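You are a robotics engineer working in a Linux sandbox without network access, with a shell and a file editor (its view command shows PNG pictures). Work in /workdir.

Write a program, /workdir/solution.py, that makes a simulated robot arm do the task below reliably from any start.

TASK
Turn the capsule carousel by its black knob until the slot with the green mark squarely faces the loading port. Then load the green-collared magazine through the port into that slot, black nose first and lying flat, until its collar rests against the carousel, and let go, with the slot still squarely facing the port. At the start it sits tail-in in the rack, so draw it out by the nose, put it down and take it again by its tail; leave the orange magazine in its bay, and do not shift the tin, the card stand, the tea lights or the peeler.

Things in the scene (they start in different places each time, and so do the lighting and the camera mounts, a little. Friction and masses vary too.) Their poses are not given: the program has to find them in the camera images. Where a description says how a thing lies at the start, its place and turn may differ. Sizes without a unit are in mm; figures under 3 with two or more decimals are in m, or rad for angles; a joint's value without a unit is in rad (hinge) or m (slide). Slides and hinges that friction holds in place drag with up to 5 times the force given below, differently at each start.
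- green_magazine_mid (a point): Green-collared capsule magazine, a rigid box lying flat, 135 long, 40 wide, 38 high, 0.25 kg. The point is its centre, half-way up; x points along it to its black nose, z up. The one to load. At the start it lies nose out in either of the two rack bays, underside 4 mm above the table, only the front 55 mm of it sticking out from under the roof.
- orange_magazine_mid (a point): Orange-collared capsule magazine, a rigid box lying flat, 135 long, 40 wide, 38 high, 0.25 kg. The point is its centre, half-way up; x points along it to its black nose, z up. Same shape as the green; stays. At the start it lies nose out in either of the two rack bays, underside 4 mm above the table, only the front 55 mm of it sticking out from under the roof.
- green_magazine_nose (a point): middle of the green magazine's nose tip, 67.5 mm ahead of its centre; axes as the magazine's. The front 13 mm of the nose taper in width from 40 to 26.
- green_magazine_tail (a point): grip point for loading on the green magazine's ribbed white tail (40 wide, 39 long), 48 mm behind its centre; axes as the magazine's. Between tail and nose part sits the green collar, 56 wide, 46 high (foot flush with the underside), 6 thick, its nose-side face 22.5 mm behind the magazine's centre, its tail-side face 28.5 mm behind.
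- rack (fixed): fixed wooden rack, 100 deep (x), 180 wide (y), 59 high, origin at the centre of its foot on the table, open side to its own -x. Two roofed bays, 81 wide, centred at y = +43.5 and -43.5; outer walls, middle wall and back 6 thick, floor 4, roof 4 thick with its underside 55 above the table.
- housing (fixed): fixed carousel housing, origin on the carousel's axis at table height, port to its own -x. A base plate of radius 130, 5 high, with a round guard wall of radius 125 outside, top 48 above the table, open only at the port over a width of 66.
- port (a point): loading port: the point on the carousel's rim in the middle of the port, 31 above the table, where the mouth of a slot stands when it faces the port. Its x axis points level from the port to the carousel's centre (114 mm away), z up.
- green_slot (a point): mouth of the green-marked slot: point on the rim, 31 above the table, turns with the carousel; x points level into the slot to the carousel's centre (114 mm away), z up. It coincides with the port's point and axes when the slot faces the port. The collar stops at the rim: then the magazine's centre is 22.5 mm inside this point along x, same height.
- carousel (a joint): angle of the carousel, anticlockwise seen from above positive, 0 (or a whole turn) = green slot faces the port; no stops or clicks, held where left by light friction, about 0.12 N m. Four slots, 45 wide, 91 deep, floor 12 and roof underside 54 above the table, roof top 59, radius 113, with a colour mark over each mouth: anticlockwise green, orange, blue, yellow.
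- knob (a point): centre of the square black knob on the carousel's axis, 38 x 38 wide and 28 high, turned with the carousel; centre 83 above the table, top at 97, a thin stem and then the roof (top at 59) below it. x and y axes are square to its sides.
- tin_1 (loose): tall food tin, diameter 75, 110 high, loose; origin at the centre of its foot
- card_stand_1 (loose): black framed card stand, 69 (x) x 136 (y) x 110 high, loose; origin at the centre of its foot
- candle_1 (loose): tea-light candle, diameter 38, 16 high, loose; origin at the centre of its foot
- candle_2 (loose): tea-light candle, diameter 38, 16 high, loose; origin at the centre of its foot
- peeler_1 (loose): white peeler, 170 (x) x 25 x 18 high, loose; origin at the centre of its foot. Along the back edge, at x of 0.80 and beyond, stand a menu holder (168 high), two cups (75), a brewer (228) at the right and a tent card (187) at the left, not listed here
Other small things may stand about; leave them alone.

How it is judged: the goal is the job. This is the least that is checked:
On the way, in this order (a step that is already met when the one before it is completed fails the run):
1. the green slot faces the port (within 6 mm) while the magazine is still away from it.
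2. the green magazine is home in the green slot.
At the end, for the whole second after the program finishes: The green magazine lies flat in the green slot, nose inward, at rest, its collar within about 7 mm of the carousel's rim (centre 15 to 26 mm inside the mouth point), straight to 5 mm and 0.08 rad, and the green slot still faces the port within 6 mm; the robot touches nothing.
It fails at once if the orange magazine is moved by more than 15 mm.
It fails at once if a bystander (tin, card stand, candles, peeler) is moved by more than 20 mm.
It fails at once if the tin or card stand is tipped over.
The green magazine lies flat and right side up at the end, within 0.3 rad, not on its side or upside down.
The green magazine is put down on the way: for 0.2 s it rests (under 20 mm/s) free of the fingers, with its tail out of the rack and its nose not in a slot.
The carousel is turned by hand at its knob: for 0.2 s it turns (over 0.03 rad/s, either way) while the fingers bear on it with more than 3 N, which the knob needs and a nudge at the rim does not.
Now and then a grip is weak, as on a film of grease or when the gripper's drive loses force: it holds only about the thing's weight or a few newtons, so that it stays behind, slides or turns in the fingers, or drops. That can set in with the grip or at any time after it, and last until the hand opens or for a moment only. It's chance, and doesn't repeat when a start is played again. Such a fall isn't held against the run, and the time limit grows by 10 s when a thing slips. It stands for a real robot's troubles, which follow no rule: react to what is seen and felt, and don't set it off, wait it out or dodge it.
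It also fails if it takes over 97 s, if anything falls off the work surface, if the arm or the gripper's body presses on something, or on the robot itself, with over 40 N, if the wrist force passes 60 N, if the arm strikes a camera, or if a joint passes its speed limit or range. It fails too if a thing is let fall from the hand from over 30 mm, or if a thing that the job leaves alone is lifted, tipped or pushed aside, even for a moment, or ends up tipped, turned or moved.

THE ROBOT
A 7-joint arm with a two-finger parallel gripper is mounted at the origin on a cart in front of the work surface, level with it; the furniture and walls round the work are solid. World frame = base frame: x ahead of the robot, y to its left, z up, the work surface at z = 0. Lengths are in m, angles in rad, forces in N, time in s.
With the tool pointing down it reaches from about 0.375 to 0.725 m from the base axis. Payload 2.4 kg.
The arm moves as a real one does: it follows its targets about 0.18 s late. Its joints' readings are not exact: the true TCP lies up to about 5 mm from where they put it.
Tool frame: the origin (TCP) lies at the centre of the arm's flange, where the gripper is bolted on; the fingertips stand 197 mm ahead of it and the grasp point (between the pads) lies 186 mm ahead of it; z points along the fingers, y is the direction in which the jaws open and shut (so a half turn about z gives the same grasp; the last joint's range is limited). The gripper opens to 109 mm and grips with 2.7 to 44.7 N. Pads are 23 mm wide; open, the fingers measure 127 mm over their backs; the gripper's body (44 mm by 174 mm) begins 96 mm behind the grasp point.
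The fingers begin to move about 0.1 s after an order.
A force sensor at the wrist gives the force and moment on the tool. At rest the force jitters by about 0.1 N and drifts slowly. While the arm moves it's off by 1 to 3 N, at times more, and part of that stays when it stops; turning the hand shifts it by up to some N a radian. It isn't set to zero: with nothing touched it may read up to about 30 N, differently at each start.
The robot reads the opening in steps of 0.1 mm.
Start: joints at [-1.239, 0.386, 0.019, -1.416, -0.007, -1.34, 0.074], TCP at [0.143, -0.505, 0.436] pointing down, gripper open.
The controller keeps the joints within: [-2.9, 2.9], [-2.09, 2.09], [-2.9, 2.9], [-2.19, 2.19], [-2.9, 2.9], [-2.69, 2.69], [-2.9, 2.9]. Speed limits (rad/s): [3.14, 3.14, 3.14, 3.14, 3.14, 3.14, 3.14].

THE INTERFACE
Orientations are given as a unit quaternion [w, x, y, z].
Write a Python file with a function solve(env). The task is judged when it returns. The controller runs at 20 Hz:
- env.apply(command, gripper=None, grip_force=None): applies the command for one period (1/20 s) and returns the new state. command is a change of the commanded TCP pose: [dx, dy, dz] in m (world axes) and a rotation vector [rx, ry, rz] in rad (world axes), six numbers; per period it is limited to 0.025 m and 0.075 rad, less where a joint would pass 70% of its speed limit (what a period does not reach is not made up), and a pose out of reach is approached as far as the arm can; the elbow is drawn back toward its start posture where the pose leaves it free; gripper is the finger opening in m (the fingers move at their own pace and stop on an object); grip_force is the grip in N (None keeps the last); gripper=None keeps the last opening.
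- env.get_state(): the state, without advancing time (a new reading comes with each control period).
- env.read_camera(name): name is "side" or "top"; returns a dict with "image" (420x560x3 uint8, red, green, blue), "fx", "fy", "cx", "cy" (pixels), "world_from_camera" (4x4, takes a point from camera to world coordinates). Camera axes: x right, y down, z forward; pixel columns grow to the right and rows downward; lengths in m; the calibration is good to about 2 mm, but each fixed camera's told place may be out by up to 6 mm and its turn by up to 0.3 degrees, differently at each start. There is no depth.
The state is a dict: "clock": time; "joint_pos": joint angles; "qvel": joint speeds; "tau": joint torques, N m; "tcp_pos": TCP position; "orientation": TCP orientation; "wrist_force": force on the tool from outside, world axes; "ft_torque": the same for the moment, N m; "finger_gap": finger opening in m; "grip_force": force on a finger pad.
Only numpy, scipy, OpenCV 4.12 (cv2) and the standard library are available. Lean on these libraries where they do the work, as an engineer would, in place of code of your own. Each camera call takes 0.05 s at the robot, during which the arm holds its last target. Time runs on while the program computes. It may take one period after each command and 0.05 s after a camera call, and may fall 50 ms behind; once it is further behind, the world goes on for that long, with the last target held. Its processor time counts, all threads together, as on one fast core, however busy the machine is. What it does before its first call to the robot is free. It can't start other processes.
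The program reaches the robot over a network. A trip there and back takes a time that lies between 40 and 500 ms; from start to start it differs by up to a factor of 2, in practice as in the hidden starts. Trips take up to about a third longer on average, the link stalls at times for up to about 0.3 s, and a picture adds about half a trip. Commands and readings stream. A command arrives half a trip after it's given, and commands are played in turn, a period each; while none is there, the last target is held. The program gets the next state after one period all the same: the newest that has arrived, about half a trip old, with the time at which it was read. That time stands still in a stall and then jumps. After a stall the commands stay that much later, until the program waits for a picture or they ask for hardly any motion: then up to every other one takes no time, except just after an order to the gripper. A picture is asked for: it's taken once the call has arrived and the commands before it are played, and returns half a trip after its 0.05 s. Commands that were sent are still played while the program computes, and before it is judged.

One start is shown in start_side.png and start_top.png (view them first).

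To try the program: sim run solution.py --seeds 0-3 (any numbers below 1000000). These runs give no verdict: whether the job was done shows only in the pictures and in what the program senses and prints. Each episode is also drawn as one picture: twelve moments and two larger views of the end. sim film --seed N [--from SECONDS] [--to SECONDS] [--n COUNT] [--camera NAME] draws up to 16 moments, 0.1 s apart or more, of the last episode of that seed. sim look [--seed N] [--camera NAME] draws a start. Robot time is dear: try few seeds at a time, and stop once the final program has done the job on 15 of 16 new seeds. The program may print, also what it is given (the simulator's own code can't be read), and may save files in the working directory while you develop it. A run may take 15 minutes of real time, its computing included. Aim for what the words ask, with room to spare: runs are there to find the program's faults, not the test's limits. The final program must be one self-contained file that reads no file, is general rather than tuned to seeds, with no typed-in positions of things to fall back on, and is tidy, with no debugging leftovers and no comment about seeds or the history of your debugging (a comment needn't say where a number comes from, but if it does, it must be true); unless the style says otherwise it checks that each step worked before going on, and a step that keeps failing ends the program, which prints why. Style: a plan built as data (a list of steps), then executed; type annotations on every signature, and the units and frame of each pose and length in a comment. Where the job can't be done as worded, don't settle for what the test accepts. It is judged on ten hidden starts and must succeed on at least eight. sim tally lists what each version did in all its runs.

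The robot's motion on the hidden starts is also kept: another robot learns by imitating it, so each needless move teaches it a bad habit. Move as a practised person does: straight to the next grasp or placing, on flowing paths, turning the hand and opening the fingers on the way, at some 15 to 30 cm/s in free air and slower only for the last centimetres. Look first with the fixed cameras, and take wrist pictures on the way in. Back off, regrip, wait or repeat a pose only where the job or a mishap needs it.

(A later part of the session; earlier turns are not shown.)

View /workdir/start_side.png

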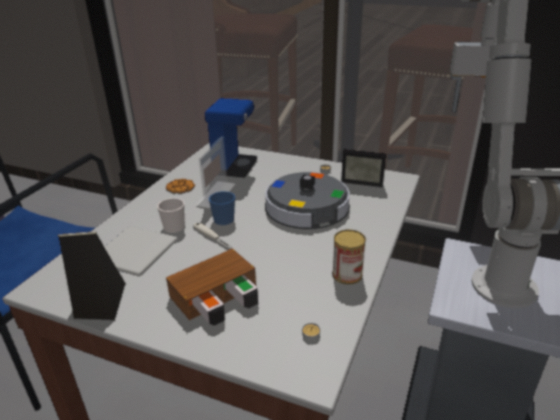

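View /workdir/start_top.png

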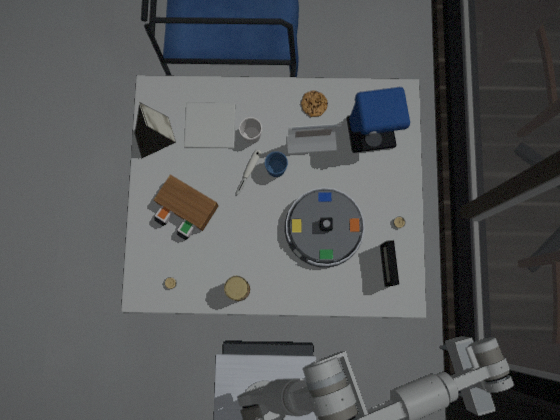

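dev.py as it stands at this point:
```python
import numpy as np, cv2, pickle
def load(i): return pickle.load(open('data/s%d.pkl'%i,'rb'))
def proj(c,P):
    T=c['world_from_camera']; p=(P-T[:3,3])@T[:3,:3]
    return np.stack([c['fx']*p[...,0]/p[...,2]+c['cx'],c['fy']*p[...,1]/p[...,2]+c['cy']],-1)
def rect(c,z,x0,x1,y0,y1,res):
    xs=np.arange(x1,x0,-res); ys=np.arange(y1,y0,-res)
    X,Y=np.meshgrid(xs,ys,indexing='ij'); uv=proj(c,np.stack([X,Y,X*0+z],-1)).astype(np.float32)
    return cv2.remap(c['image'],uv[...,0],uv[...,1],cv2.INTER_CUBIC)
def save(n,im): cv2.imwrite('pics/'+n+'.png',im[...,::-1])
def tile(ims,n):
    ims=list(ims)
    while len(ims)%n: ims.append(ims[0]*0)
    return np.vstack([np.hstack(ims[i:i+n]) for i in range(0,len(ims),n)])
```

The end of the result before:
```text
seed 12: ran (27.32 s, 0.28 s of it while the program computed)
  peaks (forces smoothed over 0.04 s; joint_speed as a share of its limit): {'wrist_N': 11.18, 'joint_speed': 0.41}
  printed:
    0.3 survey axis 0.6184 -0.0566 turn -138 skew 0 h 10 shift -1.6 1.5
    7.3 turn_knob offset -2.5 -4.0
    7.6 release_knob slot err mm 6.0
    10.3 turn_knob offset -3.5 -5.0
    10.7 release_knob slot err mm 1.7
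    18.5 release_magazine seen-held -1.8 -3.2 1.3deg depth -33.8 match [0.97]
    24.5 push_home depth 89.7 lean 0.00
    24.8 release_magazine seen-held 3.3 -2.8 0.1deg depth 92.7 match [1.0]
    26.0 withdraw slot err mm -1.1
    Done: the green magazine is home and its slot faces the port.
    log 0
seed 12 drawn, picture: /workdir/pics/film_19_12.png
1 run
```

View /workdir/pics/film_19_12.png

```bash
cd /workdir; cat > show.py <<'E'
from dev import *
import sys
L,P=pickle.load(open('log/r%s.pkl'%sys.argv[1],'rb')); tags=sys.argv[2].split(','); st=int(sys.argv[3]) if len(sys.argv)>3 else 1
f=lambda v,n=1:' '.join('%6.*f'%(n,x) for x in v)
for i,(t,h,fe,s) in enumerate(L):
    if t in tags and i%st==0:
        R=np.exp(-1j*fe[3]); F=complex(*s['wrist_force'][:2])*R; M=complex(*s['ft_torque'][:2])*R
        print('%-9s %5.2f'%(t[:9],s['clock']),'cmd',f(h[:3]*1e3),'%.2f'%h[3],'err',f((fe-h)[:4]*1e3),'F',f([F.real,F.imag,s['wrist_force'][2]]),'M',f([M.real,M.imag,s['ft_torque'][2]],2),'g %.1f %.0f'%(s['finger_gap']*1e3,s['grip_force']))
ims=[]
for t,n,r,h,s,sc,sh in P[2:]:
    uv=proj(r,np.r_[h[:2],.04]).astype(int); ims.append(cv2.resize(cv2.getRectSubPix(r['image'],(125,125),(float(uv[0]),float(uv[1]))),(500,500),interpolation=cv2.INTER_CUBIC))
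if ims: save('t',tile(ims,3))
E
python3 show.py 0 grip_knob,turn_knob,release_knob; python3 show.py 0 carry_to_port,push_home 3
```

View /workdir/pics/t.png

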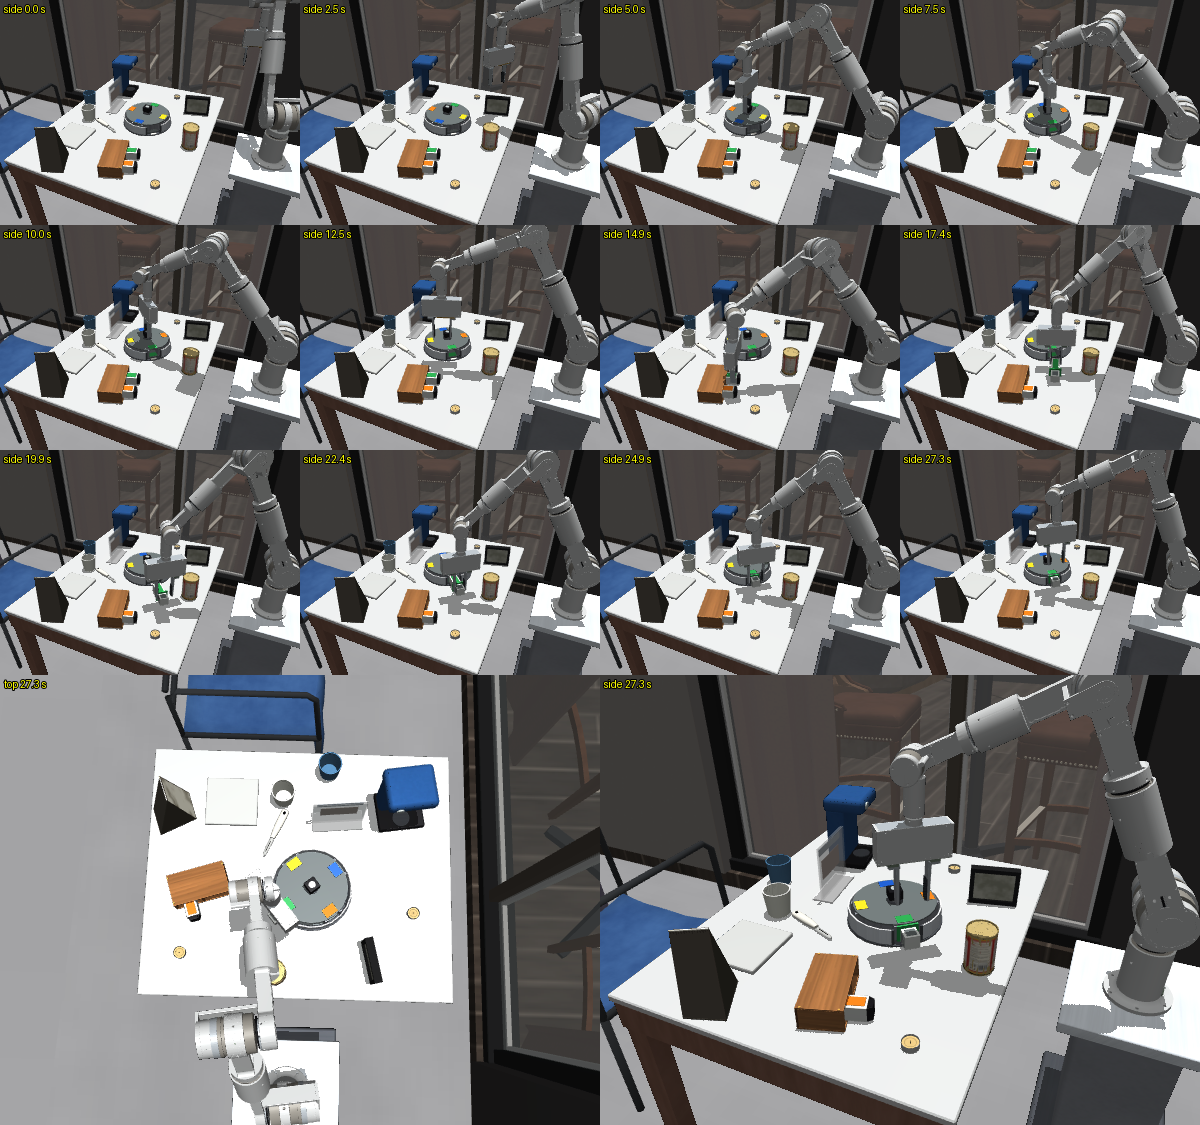

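```text
grip_knob  4.09 cmd  618.4  -56.6   83.0 -0.06 err   -0.8   -3.6   12.6   -2.8 F    4.6   15.0   -3.9 M  -0.77   0.27   0.01 g 80.0 0
grip_knob  4.14 cmd  618.4  -56.6   83.0 -0.06 err   -1.3   -4.0    8.8   -3.7 F    4.9   14.8   -4.4 M  -0.76   0.28   0.00 g 80.0 0
grip_knob  4.19 cmd  618.4  -56.6   83.0 -0.06 err   -1.7   -4.3    6.0   -4.4 F    4.7   14.5   -4.2 M  -0.76   0.29  -0.01 g 80.0 0
grip_knob  4.24 cmd  618.4  -56.6   83.0 -0.06 err   -1.9   -4.7    4.2   -5.1 F    5.0   14.5   -4.0 M  -0.81   0.27  -0.00 g 79.0 0
grip_knob  4.29 cmd  618.4  -56.6   83.0 -0.06 err   -1.6   -4.8    3.0   -5.2 F    5.0   14.4   -3.9 M  -0.78   0.27   0.00 g 74.0 0
grip_knob  4.34 cmd  618.4  -56.6   83.0 -0.06 err   -1.3   -3.8    2.4   -4.1 F    5.1   15.0   -4.5 M  -0.78   0.28  -0.01 g 67.5 0
grip_knob  4.39 cmd  618.4  -56.6   83.0 -0.06 err   -1.2   -2.6    1.9   -2.3 F    5.4   14.6   -4.0 M  -0.79   0.28  -0.01 g 60.5 0
grip_knob  4.44 cmd  618.4  -56.6   83.0 -0.06 err   -1.1   -1.2    1.5   -0.2 F    5.1   14.5   -3.8 M  -0.77   0.27   0.00 g 53.2 0
grip_knob  4.49 cmd  618.4  -56.6   83.0 -0.06 err   -1.1    0.5    1.1    2.2 F    5.1   12.6   -4.0 M  -1.08   0.22  -0.02 g 46.0 1
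grip_knob  4.54 cmd  618.4  -56.6   83.0 -0.06 err   -1.1    0.1    0.9    1.9 F    6.4    8.1   -3.6 M  -1.81   0.13  -0.01 g 38.6 2
grip_knob  4.59 cmd  618.4  -56.6   83.0 -0.06 err   -1.3   -3.6    0.8    3.4 F    5.1   13.5   -3.2 M  -0.83   0.27   0.13 g 38.0 8
grip_knob  4.64 cmd  618.4  -56.6   83.0 -0.06 err   -1.3   -3.9    0.8   -1.2 F    5.2   11.8   -4.4 M  -0.97   0.22   0.00 g 38.0 8
grip_knob  4.69 cmd  618.4  -56.6   83.0 -0.06 err   -1.3   -3.9    0.8   -0.9 F    5.2   11.4   -4.5 M  -1.03   0.20   0.00 g 38.0 8
grip_knob  4.74 cmd  618.4  -56.6   83.0 -0.06 err   -1.3   -3.9    0.8   -0.9 F    4.9   10.4   -4.7 M  -0.90   0.20   0.03 g 37.9 44
turn_knob  4.79 cmd  618.4  -56.6   83.0 -0.06 err   -1.3   -3.9    0.8   -0.9 F    5.0    9.8   -5.1 M  -1.05   0.17   0.04 g 37.9 44
turn_knob  4.84 cmd  618.0  -57.8   83.0 -0.06 err   -0.9   -2.7    0.8    0.1 F    5.2    9.4   -5.6 M  -1.13   0.16   0.04 g 37.9 44
turn_knob  4.89 cmd  617.7  -58.6   83.0 -0.06 err   -0.7   -1.9    0.8    4.7 F    5.3    9.1   -5.9 M  -1.22   0.13   0.04 g 37.9 44
turn_knob  4.94 cmd  617.5  -59.2   83.0 -0.07 err   -0.5   -1.3    0.8   15.3 F    5.3    9.9   -5.7 M  -1.22   0.15   0.05 g 37.9 44
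turn_knob  4.99 cmd  617.4  -59.6   83.0 -0.09 err   -0.3   -0.9    0.8   33.0 F    5.3    9.9   -5.8 M  -1.27   0.16   0.13 g 37.9 44
turn_knob  5.04 cmd  617.3  -59.8   83.0 -0.12 err   -0.2   -0.7    0.8   57.8 F    5.4   10.4   -6.3 M  -1.35   0.17   0.30 g 37.9 44
turn_knob  5.09 cmd  617.2  -60.0   83.0 -0.15 err   -0.2   -0.5    0.8   89.5 F    5.4   10.1   -6.2 M  -1.42   0.19   0.56 g 37.9 44
turn_knob  5.14 cmd  617.2  -60.2   83.0 -0.19 err   -0.1   -0.3    0.8  125.1 F    5.1   10.7   -6.6 M  -1.53   0.19   0.50 g 37.9 44
turn_knob  5.19 cmd  617.1  -60.3   83.0 -0.23 err   -0.1   -0.3    0.8  154.9 F    5.0   11.2   -7.0 M  -1.62   0.14   0.50 g 37.9 44
turn_knob  5.24 cmd  617.1  -60.3   83.0 -0.29 err   -0.1   -0.2    0.8  188.1 F    5.5   11.7   -6.8 M  -1.68   0.11   0.54 g 37.9 44
turn_knob  5.29 cmd  617.1  -60.4   83.0 -0.35 err   -0.0   -0.2    0.8  223.0 F    5.6   11.7   -6.6 M  -1.72   0.07   0.56 g 37.9 44
turn_knob  5.34 cmd  617.1  -60.4   83.0 -0.41 err   -0.0   -0.2    0.8  255.2 F    5.3   11.9   -7.0 M  -1.78   0.03   0.58 g 37.9 44
turn_knob  5.39 cmd  617.1  -60.5   83.0 -0.48 err   -0.0   -0.2    0.8  282.2 F    5.0   12.6   -7.2 M  -1.80  -0.04   0.61 g 37.9 44
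turn_knob  5.44 cmd  617.0  -60.6   83.0 -0.55 err   -0.0   -0.2    0.8  302.4 F    4.0   12.5   -6.9 M  -1.86  -0.09   0.65 g 37.9 44
turn_knob  5.49 cmd  617.0  -60.6   83.0 -0.61 err   -0.0   -0.2    0.8  316.4 F    3.0   12.4   -7.0 M  -1.92  -0.16   0.68 g 37.9 44
turn_knob  5.54 cmd  617.0  -60.7   83.0 -0.68 err    0.0   -0.2    0.8  325.6 F    2.5   13.5   -6.5 M  -1.98  -0.21   0.71 g 37.9 44
turn_knob  5.59 cmd  616.9  -60.8   83.0 -0.75 err    0.0   -0.1    0.8  331.3 F    2.3   12.8   -6.8 M  -2.03  -0.27   0.75 g 37.9 44
turn_knob  5.64 cmd  616.9  -61.0   83.0 -0.81 err    0.0   -0.1    0.8  334.9 F    1.0   14.2   -7.8 M  -2.06  -0.37   0.78 g 37.9 44
turn_knob  5.69 cmd  616.8  -61.1   83.0 -0.88 err    0.1   -0.1    0.8  337.2 F    0.6   13.6   -7.7 M  -2.10  -0.47   0.81 g 37.9 44
turn_knob  5.74 cmd  616.7  -61.2   83.0 -0.95 err    0.1   -0.0    0.8  338.6 F   -0.4   14.0   -7.2 M  -2.15  -0.60   0.84 g 37.9 44
turn_knob  5.79 cmd  616.7  -61.3   83.0 -1.01 err    0.1   -0.0    0.8  339.8 F   -0.6   14.7   -6.1 M  -2.18  -0.72   0.88 g 37.9 44
turn_knob  5.84 cmd  616.6  -61.4   83.0 -1.08 err    0.1    0.0    0.8  340.6 F   -0.3   14.0   -5.7 M  -2.23  -0.85   0.90 g 37.9 44
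turn_knob  5.89 cmd  616.5  -61.4   83.0 -1.15 err    0.2    0.0    0.8  341.3 F   -1.2   14.7   -5.9 M  -2.23  -0.98   0.95 g 37.9 44
turn_knob  5.94 cmd  616.5  -61.5   83.0 -1.21 err    0.2    0.0    0.8  341.8 F   -2.3   14.5   -6.1 M  -2.26  -1.11   0.98 g 37.9 44
turn_knob  5.99 cmd  616.4  -61.6   83.0 -1.28 err    0.2    0.1    0.8  342.3 F   -2.9   13.5   -6.1 M  -2.19  -1.22   0.99 g 37.9 44
turn_knob  6.04 cmd  616.3  -61.6   83.0 -1.35 err    0.2    0.1    0.8  342.6 F   -4.3   13.9   -6.4 M  -2.12  -1.35   1.03 g 37.9 44
turn_knob  6.09 cmd  616.2  -61.7   83.0 -1.41 err    0.2    0.1    0.7  342.8 F   -4.0   12.6   -4.7 M  -2.02  -1.45   1.02 g 37.9 44
turn_knob  6.14 cmd  616.2  -61.7   83.0 -1.48 err    0.2    0.1    0.7  342.8 F   -5.0   11.5   -5.7 M  -1.96  -1.60   1.04 g 37.9 44
turn_knob  6.19 cmd  616.1  -61.7   83.0 -1.55 err    0.3    0.1    0.7  342.6 F   -6.9   11.9   -4.4 M  -1.78  -1.61   1.06 g 37.9 44
turn_knob  6.24 cmd  616.0  -61.7   83.0 -1.61 err    0.3    0.1    0.7  342.8 F   -7.9   11.4   -5.4 M  -1.68  -1.64   1.07 g 37.9 44
turn_knob  6.29 cmd  615.9  -61.7   83.0 -1.68 err    0.3    0.1    0.7  342.5 F   -8.5   10.5   -6.2 M  -1.59  -1.70   1.08 g 37.9 44
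turn_knob  6.34 cmd  615.9  -61.8   83.0 -1.75 err    0.3    0.0    0.7  342.2 F   -8.8   11.5   -5.4 M  -1.49  -1.71   1.10 g 37.9 44
turn_knob  6.39 cmd  615.8  -61.8   83.0 -1.81 err    0.3    0.0    0.7  342.2 F   -9.1   10.7   -5.3 M  -1.36  -1.73   1.09 g 37.9 44
turn_knob  6.44 cmd  615.7  -61.8   83.0 -1.88 err    0.3    0.0    0.7  342.0 F   -9.3    9.6   -6.0 M  -1.23  -1.72   1.10 g 37.9 44
turn_knob  6.49 cmd  615.7  -61.7   83.0 -1.95 err    0.3   -0.0    0.7  341.9 F  -10.1    9.6   -5.3 M  -1.08  -1.73   1.09 g 37.9 44
turn_knob  6.54 cmd  615.6  -61.7   83.0 -2.01 err    0.3   -0.0    0.7  341.6 F  -11.3    7.8   -5.5 M  -1.01  -1.72   1.09 g 37.9 44
turn_knob  6.59 cmd  615.5  -61.7   83.0 -2.08 err    0.3   -0.0    0.7  341.3 F  -11.7    7.1   -5.8 M  -0.87  -1.70   1.08 g 37.9 44
turn_knob  6.64 cmd  615.5  -61.7   83.0 -2.15 err    0.3   -0.1    0.7  340.4 F  -12.0    7.3   -4.2 M  -0.76  -1.71   1.06 g 37.9 44
turn_knob  6.69 cmd  615.4  -61.7   83.0 -2.21 err    0.3   -0.1    0.7  336.0 F  -12.3    5.4   -3.6 M  -0.64  -1.68   1.06 g 37.9 44
turn_knob  6.74 cmd  615.3  -61.6   83.0 -2.26 err    0.3   -0.1    0.7  325.6 F  -13.5    5.0   -3.8 M  -0.53  -1.68   1.04 g 37.9 44
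turn_knob  6.79 cmd  615.3  -61.6   83.0 -2.31 err    0.3   -0.1    0.7  308.4 F  -14.1    3.4   -4.8 M  -0.39  -1.65   1.01 g 37.9 44
turn_knob  6.84 cmd  615.3  -61.6   83.0 -2.36 err    0.3   -0.1    0.7  285.3 F  -14.0    3.0   -5.0 M  -0.31  -1.63   0.99 g 37.9 44
turn_knob  6.89 cmd  615.2  -61.6   83.0 -2.39 err    0.3   -0.1    0.6  257.6 F  -14.1    1.4   -4.8 M  -0.17  -1.59   0.97 g 37.9 44
turn_knob  6.94 cmd  615.2  -61.5   83.0 -2.42 err    0.3   -0.1    0.7  227.0 F  -14.3    0.9   -4.4 M  -0.07  -1.56   0.95 g 37.9 44
turn_knob  6.99 cmd  615.2  -61.5   83.0 -2.44 err    0.3   -0.1    0.7  194.4 F  -14.5    0.1   -4.5 M   0.01  -1.54   0.93 g 37.9 44
turn_knob  7.04 cmd  615.2  -61.5   83.0 -2.45 err    0.2   -0.1    0.7  160.4 F  -14.2   -0.2   -5.8 M   0.10  -1.51   0.90 g 37.9 44
turn_knob  7.09 cmd  615.1  -61.5   83.0 -2.46 err    0.2   -0.1    0.7  126.1 F  -14.2   -0.8   -4.6 M   0.20  -1.45   0.88 g 37.9 44
turn_knob  7.14 cmd  615.1  -61.5   83.0 -2.46 err    0.2   -0.1    0.7   94.3 F  -12.9   -2.1   -4.7 M   0.25  -1.44   0.87 g 37.9 44
turn_knob  7.19 cmd  615.1  -61.5   83.0 -2.46 err    0.2   -0.1    0.7   67.5 F  -12.7   -2.4   -3.9 M   0.30  -1.46   0.86 g 37.9 44
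turn_knob  7.24 cmd  615.1  -61.5   83.0 -2.46 err    0.2   -0.0    0.7   46.6 F  -12.3   -2.5   -1.0 M   0.30  -1.48   0.86 g 37.9 44
turn_knob  7.29 cmd  615.2  -61.5   83.0 -2.46 err    0.1   -0.0    0.6   32.7 F  -12.5   -3.0    2.8 M   0.28  -1.36   0.85 g 37.9 44
release_k  7.34 cmd  617.6  -57.4   83.0 -2.46 err    0.1   -0.0    0.6   23.6 F  -12.1   -2.7    1.8 M   0.35  -1.37   0.85 g 37.9 44
release_k  7.39 cmd  617.6  -57.4   83.0 -2.46 err    0.1   -0.0    0.6   18.1 F  -11.7   -3.0    0.6 M   0.44  -1.39   0.84 g 37.9 44
release_k  7.44 cmd  617.6  -57.4   83.0 -2.46 err    0.1    0.0    0.6   14.8 F  -11.3   -3.7    0.1 M   0.45  -1.43   0.85 g 37.9 44
release_k  7.49 cmd  617.6  -57.4   83.0 -2.46 err    0.1    0.0    0.6   12.8 F  -12.7   -7.7   -2.3 M   0.66  -0.97   0.14 g 38.9 1
grip_knob  9.14 cmd  618.4  -56.6   83.0 -2.41 err   -1.1   -0.6    9.4    1.0 F  -15.5   -8.9   -4.4 M   0.28  -0.64   0.42 g 80.0 0
grip_knob  9.19 cmd  618.4  -56.6   83.0 -2.41 err   -1.2   -0.6    6.4    1.0 F  -14.9   -9.0   -3.9 M   0.29  -0.63   0.41 g 80.0 0
grip_knob  9.24 cmd  618.4  -56.6   83.0 -2.41 err   -1.2   -0.7    4.4    1.0 F  -15.0   -9.2   -4.0 M   0.27  -0.64   0.42 g 80.0 0
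grip_knob  9.29 cmd  618.4  -56.6   83.0 -2.41 err   -1.1   -0.7    3.1    0.9 F  -15.5   -9.2   -3.8 M   0.29  -0.63   0.41 g 79.0 0
grip_knob  9.34 cmd  618.4  -56.6   83.0 -2.41 err   -1.1   -0.7    2.4    0.9 F  -15.3   -9.2   -3.6 M   0.29  -0.63   0.41 g 74.0 0
grip_knob  9.39 cmd  618.4  -56.6   83.0 -2.41 err   -1.0   -0.8    1.9    0.9 F  -15.2   -9.3   -3.6 M   0.28  -0.63   0.41 g 67.5 0
grip_knob  9.44 cmd  618.4  -56.6   83.0 -2.41 err   -1.1   -0.8    1.4    0.8 F  -15.0   -9.3   -3.8 M   0.28  -0.63   0.41 g 60.5 0
grip_knob  9.49 cmd  618.4  -56.6   83.0 -2.41 err   -1.1   -0.8    1.0    0.8 F  -15.2   -9.3   -3.6 M   0.28  -0.63   0.41 g 53.2 0
grip_knob  9.54 cmd  618.4  -56.6   83.0 -2.41 err   -1.2   -0.7    0.6    0.8 F  -15.3   -9.1   -3.7 M   0.26  -0.63   0.42 g 46.0 0
grip_knob  9.59 cmd  618.4  -56.6   83.0 -2.41 err   -1.3   -0.7    0.2    0.8 F  -14.7   -9.0   -3.4 M   0.51  -0.77   0.42 g 38.6 4
grip_knob  9.64 cmd  618.4  -56.6   83.0 -2.41 err   -1.0   -1.1   -0.1   -0.8 F  -15.5   -9.5   -0.9 M   0.23  -0.56   0.38 g 38.5 8
grip_knob  9.69 cmd  618.4  -56.6   83.0 -2.41 err   -1.0   -1.0   -0.1   -3.0 F  -15.2   -9.5   -1.9 M   0.28  -0.59   0.35 g 38.5 8
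grip_knob  9.74 cmd  618.4  -56.6   83.0 -2.41 err   -1.0   -1.0   -0.1   -2.8 F  -15.3   -9.5   -2.3 M   0.31  -0.61   0.23 g 38.1 44
turn_knob  9.79 cmd  618.4  -56.6   83.0 -2.41 err   -1.0   -1.0   -0.1   -4.4 F  -15.3   -9.6   -3.2 M   0.29  -0.60   0.19 g 38.1 44
turn_knob  9.84 cmd  618.1  -56.9   83.0 -2.41 err   -0.7   -0.7   -0.1   -3.5 F  -15.1   -9.3   -3.7 M   0.29  -0.63   0.15 g 38.1 44
turn_knob  9.89 cmd  617.9  -57.1   83.0 -2.41 err   -0.5   -0.5   -0.1    1.2 F  -15.3   -9.1   -4.5 M   0.27  -0.63   0.12 g 38.1 44
turn_knob  9.94 cmd  617.7  -57.3   83.0 -2.42 err   -0.4   -0.3   -0.1   11.9 F  -15.3   -8.9   -5.0 M   0.25  -0.63   0.11 g 38.1 44
turn_knob  9.99 cmd  617.6  -57.4   83.0 -2.44 err   -0.2   -0.2   -0.1   26.8 F  -15.8   -9.0   -5.7 M   0.23  -0.61   0.16 g 38.1 44
turn_knob 10.04 cmd  617.5  -57.5   83.0 -2.45 err   -0.2   -0.2   -0.1   39.3 F  -16.2   -7.9   -6.9 M   0.32  -0.48   0.32 g 38.1 43
turn_knob 10.09 cmd  617.5  -57.5   83.0 -2.46 err   -0.1   -0.1   -0.1   45.3 F  -16.8   -7.3   -8.5 M   0.40  -0.42   0.44 g 38.1 43
turn_knob 10.14 cmd  617.4  -57.5   83.0 -2.46 err   -0.1   -0.1   -0.0   47.0 F  -17.3   -6.6   -9.4 M   0.46  -0.36   0.85 g 38.1 43
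turn_knob 10.19 cmd  617.4  -57.6   83.0 -2.46 err   -0.1   -0.1   -0.0   45.2 F  -16.9   -4.9  -10.3 M   0.67  -0.46   0.83 g 38.1 43
turn_knob 10.24 cmd  617.4  -57.6   83.0 -2.46 err   -0.1   -0.0   -0.0   35.1 F  -18.1   -5.2  -11.6 M   0.66  -0.27   0.88 g 38.1 43
turn_knob 10.29 cmd  617.4  -57.6   83.0 -2.46 err   -0.1   -0.0   -0.0   26.3 F  -18.3   -5.2  -12.9 M   0.76  -0.17   0.85 g 38.1 43
release_k 10.34 cmd  618.4  -56.6   83.0 -2.46 err   -0.1    0.0   -0.0   18.3 F  -18.4   -5.4  -12.4 M   0.76  -0.14   0.86 g 38.1 43
release_k 10.39 cmd  618.4  -56.6   83.0 -2.46 err   -0.1    0.0   -0.0   15.0 F  -18.7   -5.4  -12.4 M   0.77  -0.13   0.86 g 38.1 43
release_k 10.44 cmd  618.4  -56.6   83.0 -2.46 err   -0.1    0.0   -0.0   12.8 F  -18.6   -5.5  -12.3 M   0.78  -0.12   0.86 g 38.1 43
release_k 10.49 cmd  618.4  -56.6   83.0 -2.46 err   -0.1    0.0   -0.0   11.6 F  -15.4   -9.2   -3.8 M   0.38  -0.63   0.14 g 39.1 0
carry_to_ 15.15 cmd  560.2  230.9   30.2 0.28 err   -0.8   -0.5    0.8   -2.9 F    9.7   11.5   -4.0 M  -0.82   0.52  -0.42 g 39.9 28
carry_to_ 15.30 cmd  554.4  227.3   32.4 0.32 err    5.4    3.5   -1.4  -42.7 F    9.9   11.5   -4.8 M  -0.64   0.50  -0.20 g 39.9 18
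carry_to_ 15.45 cmd  543.2  218.6   32.5 0.41 err   16.7   12.0   -1.6 -133.2 F   11.0   11.8   -4.2 M  -0.70   0.39  -0.23 g 39.9 18
carry_to_ 15.60 cmd  533.2  206.7   32.5 0.53 err   21.6   21.8   -1.3 -214.4 F   11.5   11.3   -5.1 M  -0.66   0.49  -0.26 g 39.9 18
carry_to_ 15.75 cmd  527.0  194.7   32.5 0.65 err   17.1   27.5   -0.8 -242.6 F   12.0   10.9   -5.8 M  -0.50   0.55  -0.30 g 39.9 18
carry_to_ 15.90 cmd  522.6  182.4   32.5 0.77 err   12.0   29.4   -0.5 -250.0 F   13.8    8.9   -4.9 M  -0.55   0.61  -0.37 g 39.9 18
carry_to_ 16.05 cmd  519.3  169.8   32.5 0.90 err    8.7   30.0   -0.4 -265.7 F   14.4    6.5   -4.9 M  -0.45   0.65  -0.44 g 39.9 18
carry_to_ 16.20 cmd  516.6  157.0   32.9 1.04 err    6.8   30.1   -0.7 -290.7 F   15.6    4.9   -4.6 M  -0.35   0.67  -0.50 g 39.9 18
carry_to_ 16.35 cmd  514.5  145.0   35.2 1.19 err    5.7   27.5   -2.9 -308.4 F   16.7    3.1   -4.9 M  -0.30   0.74  -0.55 g 39.9 18
carry_to_ 16.50 cmd  513.2  133.8   36.0 1.34 err    4.5   24.9   -3.2 -317.7 F   17.3    1.0   -5.0 M  -0.20   0.77  -0.59 g 39.9 18
carry_to_ 16.65 cmd  512.1  123.3   36.0 1.49 err    3.6   22.4   -1.4 -323.9 F   17.9   -1.1   -5.0 M  -0.10   0.78  -0.63 g 39.9 18
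carry_to_ 16.80 cmd  511.3  113.6   36.0 1.64 err    3.0   20.4   -0.5 -327.8 F   16.6   -3.4   -5.1 M   0.01   0.77  -0.66 g 39.9 18
carry_to_ 16.95 cmd  510.5  104.7   36.0 1.78 err    2.5   18.8   -0.2 -327.2 F   16.8   -6.3   -5.4 M   0.12   0.75  -0.66 g 39.9 18
carry_to_ 17.10 cmd  509.8   97.9   36.0 1.91 err    2.3   15.9   -0.2 -302.3 F   15.8   -8.9   -5.3 M   0.22   0.70  -0.67 g 39.9 18
carry_to_ 17.25 cmd  509.1   92.8   35.3 2.01 err    2.1   12.0    0.6 -255.3 F   14.7  -10.7   -4.4 M   0.31   0.65  -0.65 g 39.9 18
carry_to_ 17.40 cmd  508.5   89.0   33.4 2.08 err    1.9    8.6    2.5 -205.9 F   13.7  -11.8   -4.7 M   0.39   0.59  -0.63 g 39.9 18
carry_to_ 17.55 cmd  507.9   86.2   31.6 2.14 err    1.8    6.1    3.6 -163.8 F   12.0  -14.3   -5.1 M   0.45   0.57  -0.60 g 39.9 18
carry_to_ 17.70 cmd  507.5   84.0   30.5 2.19 err    1.7    5.2    3.4 -128.2 F   10.5  -14.5   -4.3 M   0.49   0.51  -0.59 g 39.9 18
carry_to_ 17.85 cmd  507.1   82.4   30.1 2.23 err    1.9    3.6    2.8 -101.5 F   10.2  -14.5   -5.3 M   0.52   0.47  -0.57 g 39.9 18
carry_to_ 18.00 cmd  506.8   81.5   28.2 2.25 err    1.9    1.5    3.8  -73.8 F    9.0  -16.1   -4.0 M   0.55   0.44  -0.55 g 39.9 18
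push_home 20.48 cmd  448.9  146.3   25.0 2.27 err   -0.5    0.1    1.4    2.1 F    7.8  -17.7   -1.1 M   0.36   0.40  -0.45 g 39.9 44
push_home 20.63 cmd  448.9  146.3   28.4 2.27 err   -0.5    0.0   -2.0    1.6 F    7.5  -17.8   -2.4 M   0.31   0.45  -0.47 g 39.9 44
push_home 20.78 cmd  452.1  142.8   37.2 2.27 err   -5.3    2.7  -10.6    1.4 F    7.5  -16.7   -6.3 M   0.60   0.29  -0.49 g 39.9 44
push_home 20.93 cmd  459.7  134.6   39.2 2.27 err  -13.6    8.9   -8.0   -0.6 F    9.7  -16.9   -5.6 M   0.60   0.28  -0.49 g 39.9 44
push_home 21.08 cmd  465.1  128.8   39.2 2.27 err  -11.9   10.9   -1.7    5.3 F    7.9  -16.7   -5.2 M   0.59   0.31  -0.48 g 39.9 44
push_home 21.23 cmd  468.1  125.6   39.2 2.27 err   -7.5    6.8    1.9    1.6 F    8.2  -16.4   -5.2 M   0.60   0.32  -0.49 g 39.9 44
push_home 21.38 cmd  470.4  123.1   39.2 2.27 err   -4.7    2.3    2.2   -3.1 F    8.4  -16.6   -5.3 M   0.63   0.33  -0.51 g 39.9 44
push_home 21.53 cmd  472.6  120.7   39.2 2.27 err   -4.5    2.8    1.7   -1.7 F    7.9  -16.5   -5.9 M   0.60   0.31  -0.49 g 39.9 44
push_home 21.68 cmd  474.9  118.3   39.2 2.27 err   -4.6    3.2    1.4    0.2 F    7.6  -15.9   -5.5 M   0.61   0.30  -0.49 g 39.9 44
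push_home 21.83 cmd  477.1  115.8   39.2 2.27 err   -4.7    3.7    1.3    1.8 F    8.0  -16.2   -5.6 M   0.61   0.32  -0.50 g 39.9 44
push_home 21.98 cmd  479.3  113.4   39.2 2.26 err   -4.7    3.9    1.2    2.7 F    8.6  -16.9   -5.3 M   0.62   0.32  -0.51 g 39.9 44
push_home 22.13 cmd  482.4  109.9   39.2 2.26 err   -5.6    4.9    1.2    3.6 F    8.2  -16.8   -5.7 M   0.62   0.31  -0.50 g 39.9 44
push_home 22.28 cmd  490.2  101.0   39.2 2.26 err  -10.9   11.1    1.2    7.6 F    8.6  -16.1   -6.0 M   0.62   0.32  -0.50 g 39.9 44
push_home 22.43 cmd  500.0   89.7   39.2 2.25 err  -16.0   19.1    1.2   15.6 F    8.0  -16.4   -5.5 M   0.60   0.31  -0.50 g 39.9 44
push_home 22.58 cmd  509.5   78.1   39.2 2.25 err  -16.5   19.2    1.2    6.4 F    7.9  -16.2   -5.9 M   0.61   0.32  -0.50 g 39.9 44
push_home 22.73 cmd  518.5   67.0   39.2 2.25 err  -15.9   18.4    1.2    1.6 F    7.8  -16.5   -6.9 M   0.59   0.34  -0.51 g 39.9 44
push_home 22.88 cmd  523.7   60.6   39.2 2.25 err  -11.8   13.1    1.2    3.8 F    7.9  -17.2   -5.1 M   0.58   0.33  -0.50 g 39.9 44
push_home 23.03 cmd  526.1   57.6   39.2 2.25 err   -5.3    5.6    1.2   -0.9 F    7.7  -18.1   -5.2 M   0.30   0.36  -0.46 g 39.9 44
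push_home 23.18 cmd  527.5   55.9   39.2 2.25 err   -3.4    3.4    1.3    0.5 F    8.5  -16.6   -5.7 M   0.54   0.32  -0.49 g 39.9 44
push_home 23.33 cmd  528.8   54.3   39.2 2.25 err   -4.1    4.2    1.1    3.9 F    8.2  -16.5   -5.0 M   0.54   0.31  -0.49 g 39.9 44
push_home 23.48 cmd  530.1   52.6   39.2 2.25 err   -3.2    3.2    1.2    2.5 F    8.2  -16.9   -6.1 M   0.51   0.30  -0.49 g 39.9 44
push_home 23.63 cmd  531.4   51.0   39.2 2.25 err   -3.0    3.0    1.2    1.9 F    8.3  -16.9   -6.2 M   0.43   0.28  -0.49 g 39.9 44
push_home 23.78 cmd  532.8   49.4   39.2 2.25 err   -3.1    3.5    1.2   -3.7 F   10.9  -17.8   -4.8 M   0.30  -0.16  -0.53 g 39.9 44
push_home 23.93 cmd  534.1   47.7   39.2 2.25 err   -4.5    5.1    1.2   -1.0 F   14.2  -18.8   -3.6 M   0.22  -0.81  -0.61 g 39.9 44
push_home 24.08 cmd  535.4   46.1   39.2 2.25 err   -5.7    6.7    0.8   -1.5 F   16.5  -18.1   -3.4 M   0.28  -1.24  -0.66 g 39.9 44
push_home 24.23 cmd  535.1   46.4   39.2 2.25 err   -5.4    6.4    0.5   -2.2 F   19.1  -17.9   -2.9 M   0.36  -1.67  -0.74 g 39.9 44
push_home 24.38 cmd  530.5   51.9   39.2 2.25 err   -0.7    0.9    0.2   -2.7 F   19.0  -17.6   -3.3 M   0.33  -1.70  -0.73 g 39.9 44
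```

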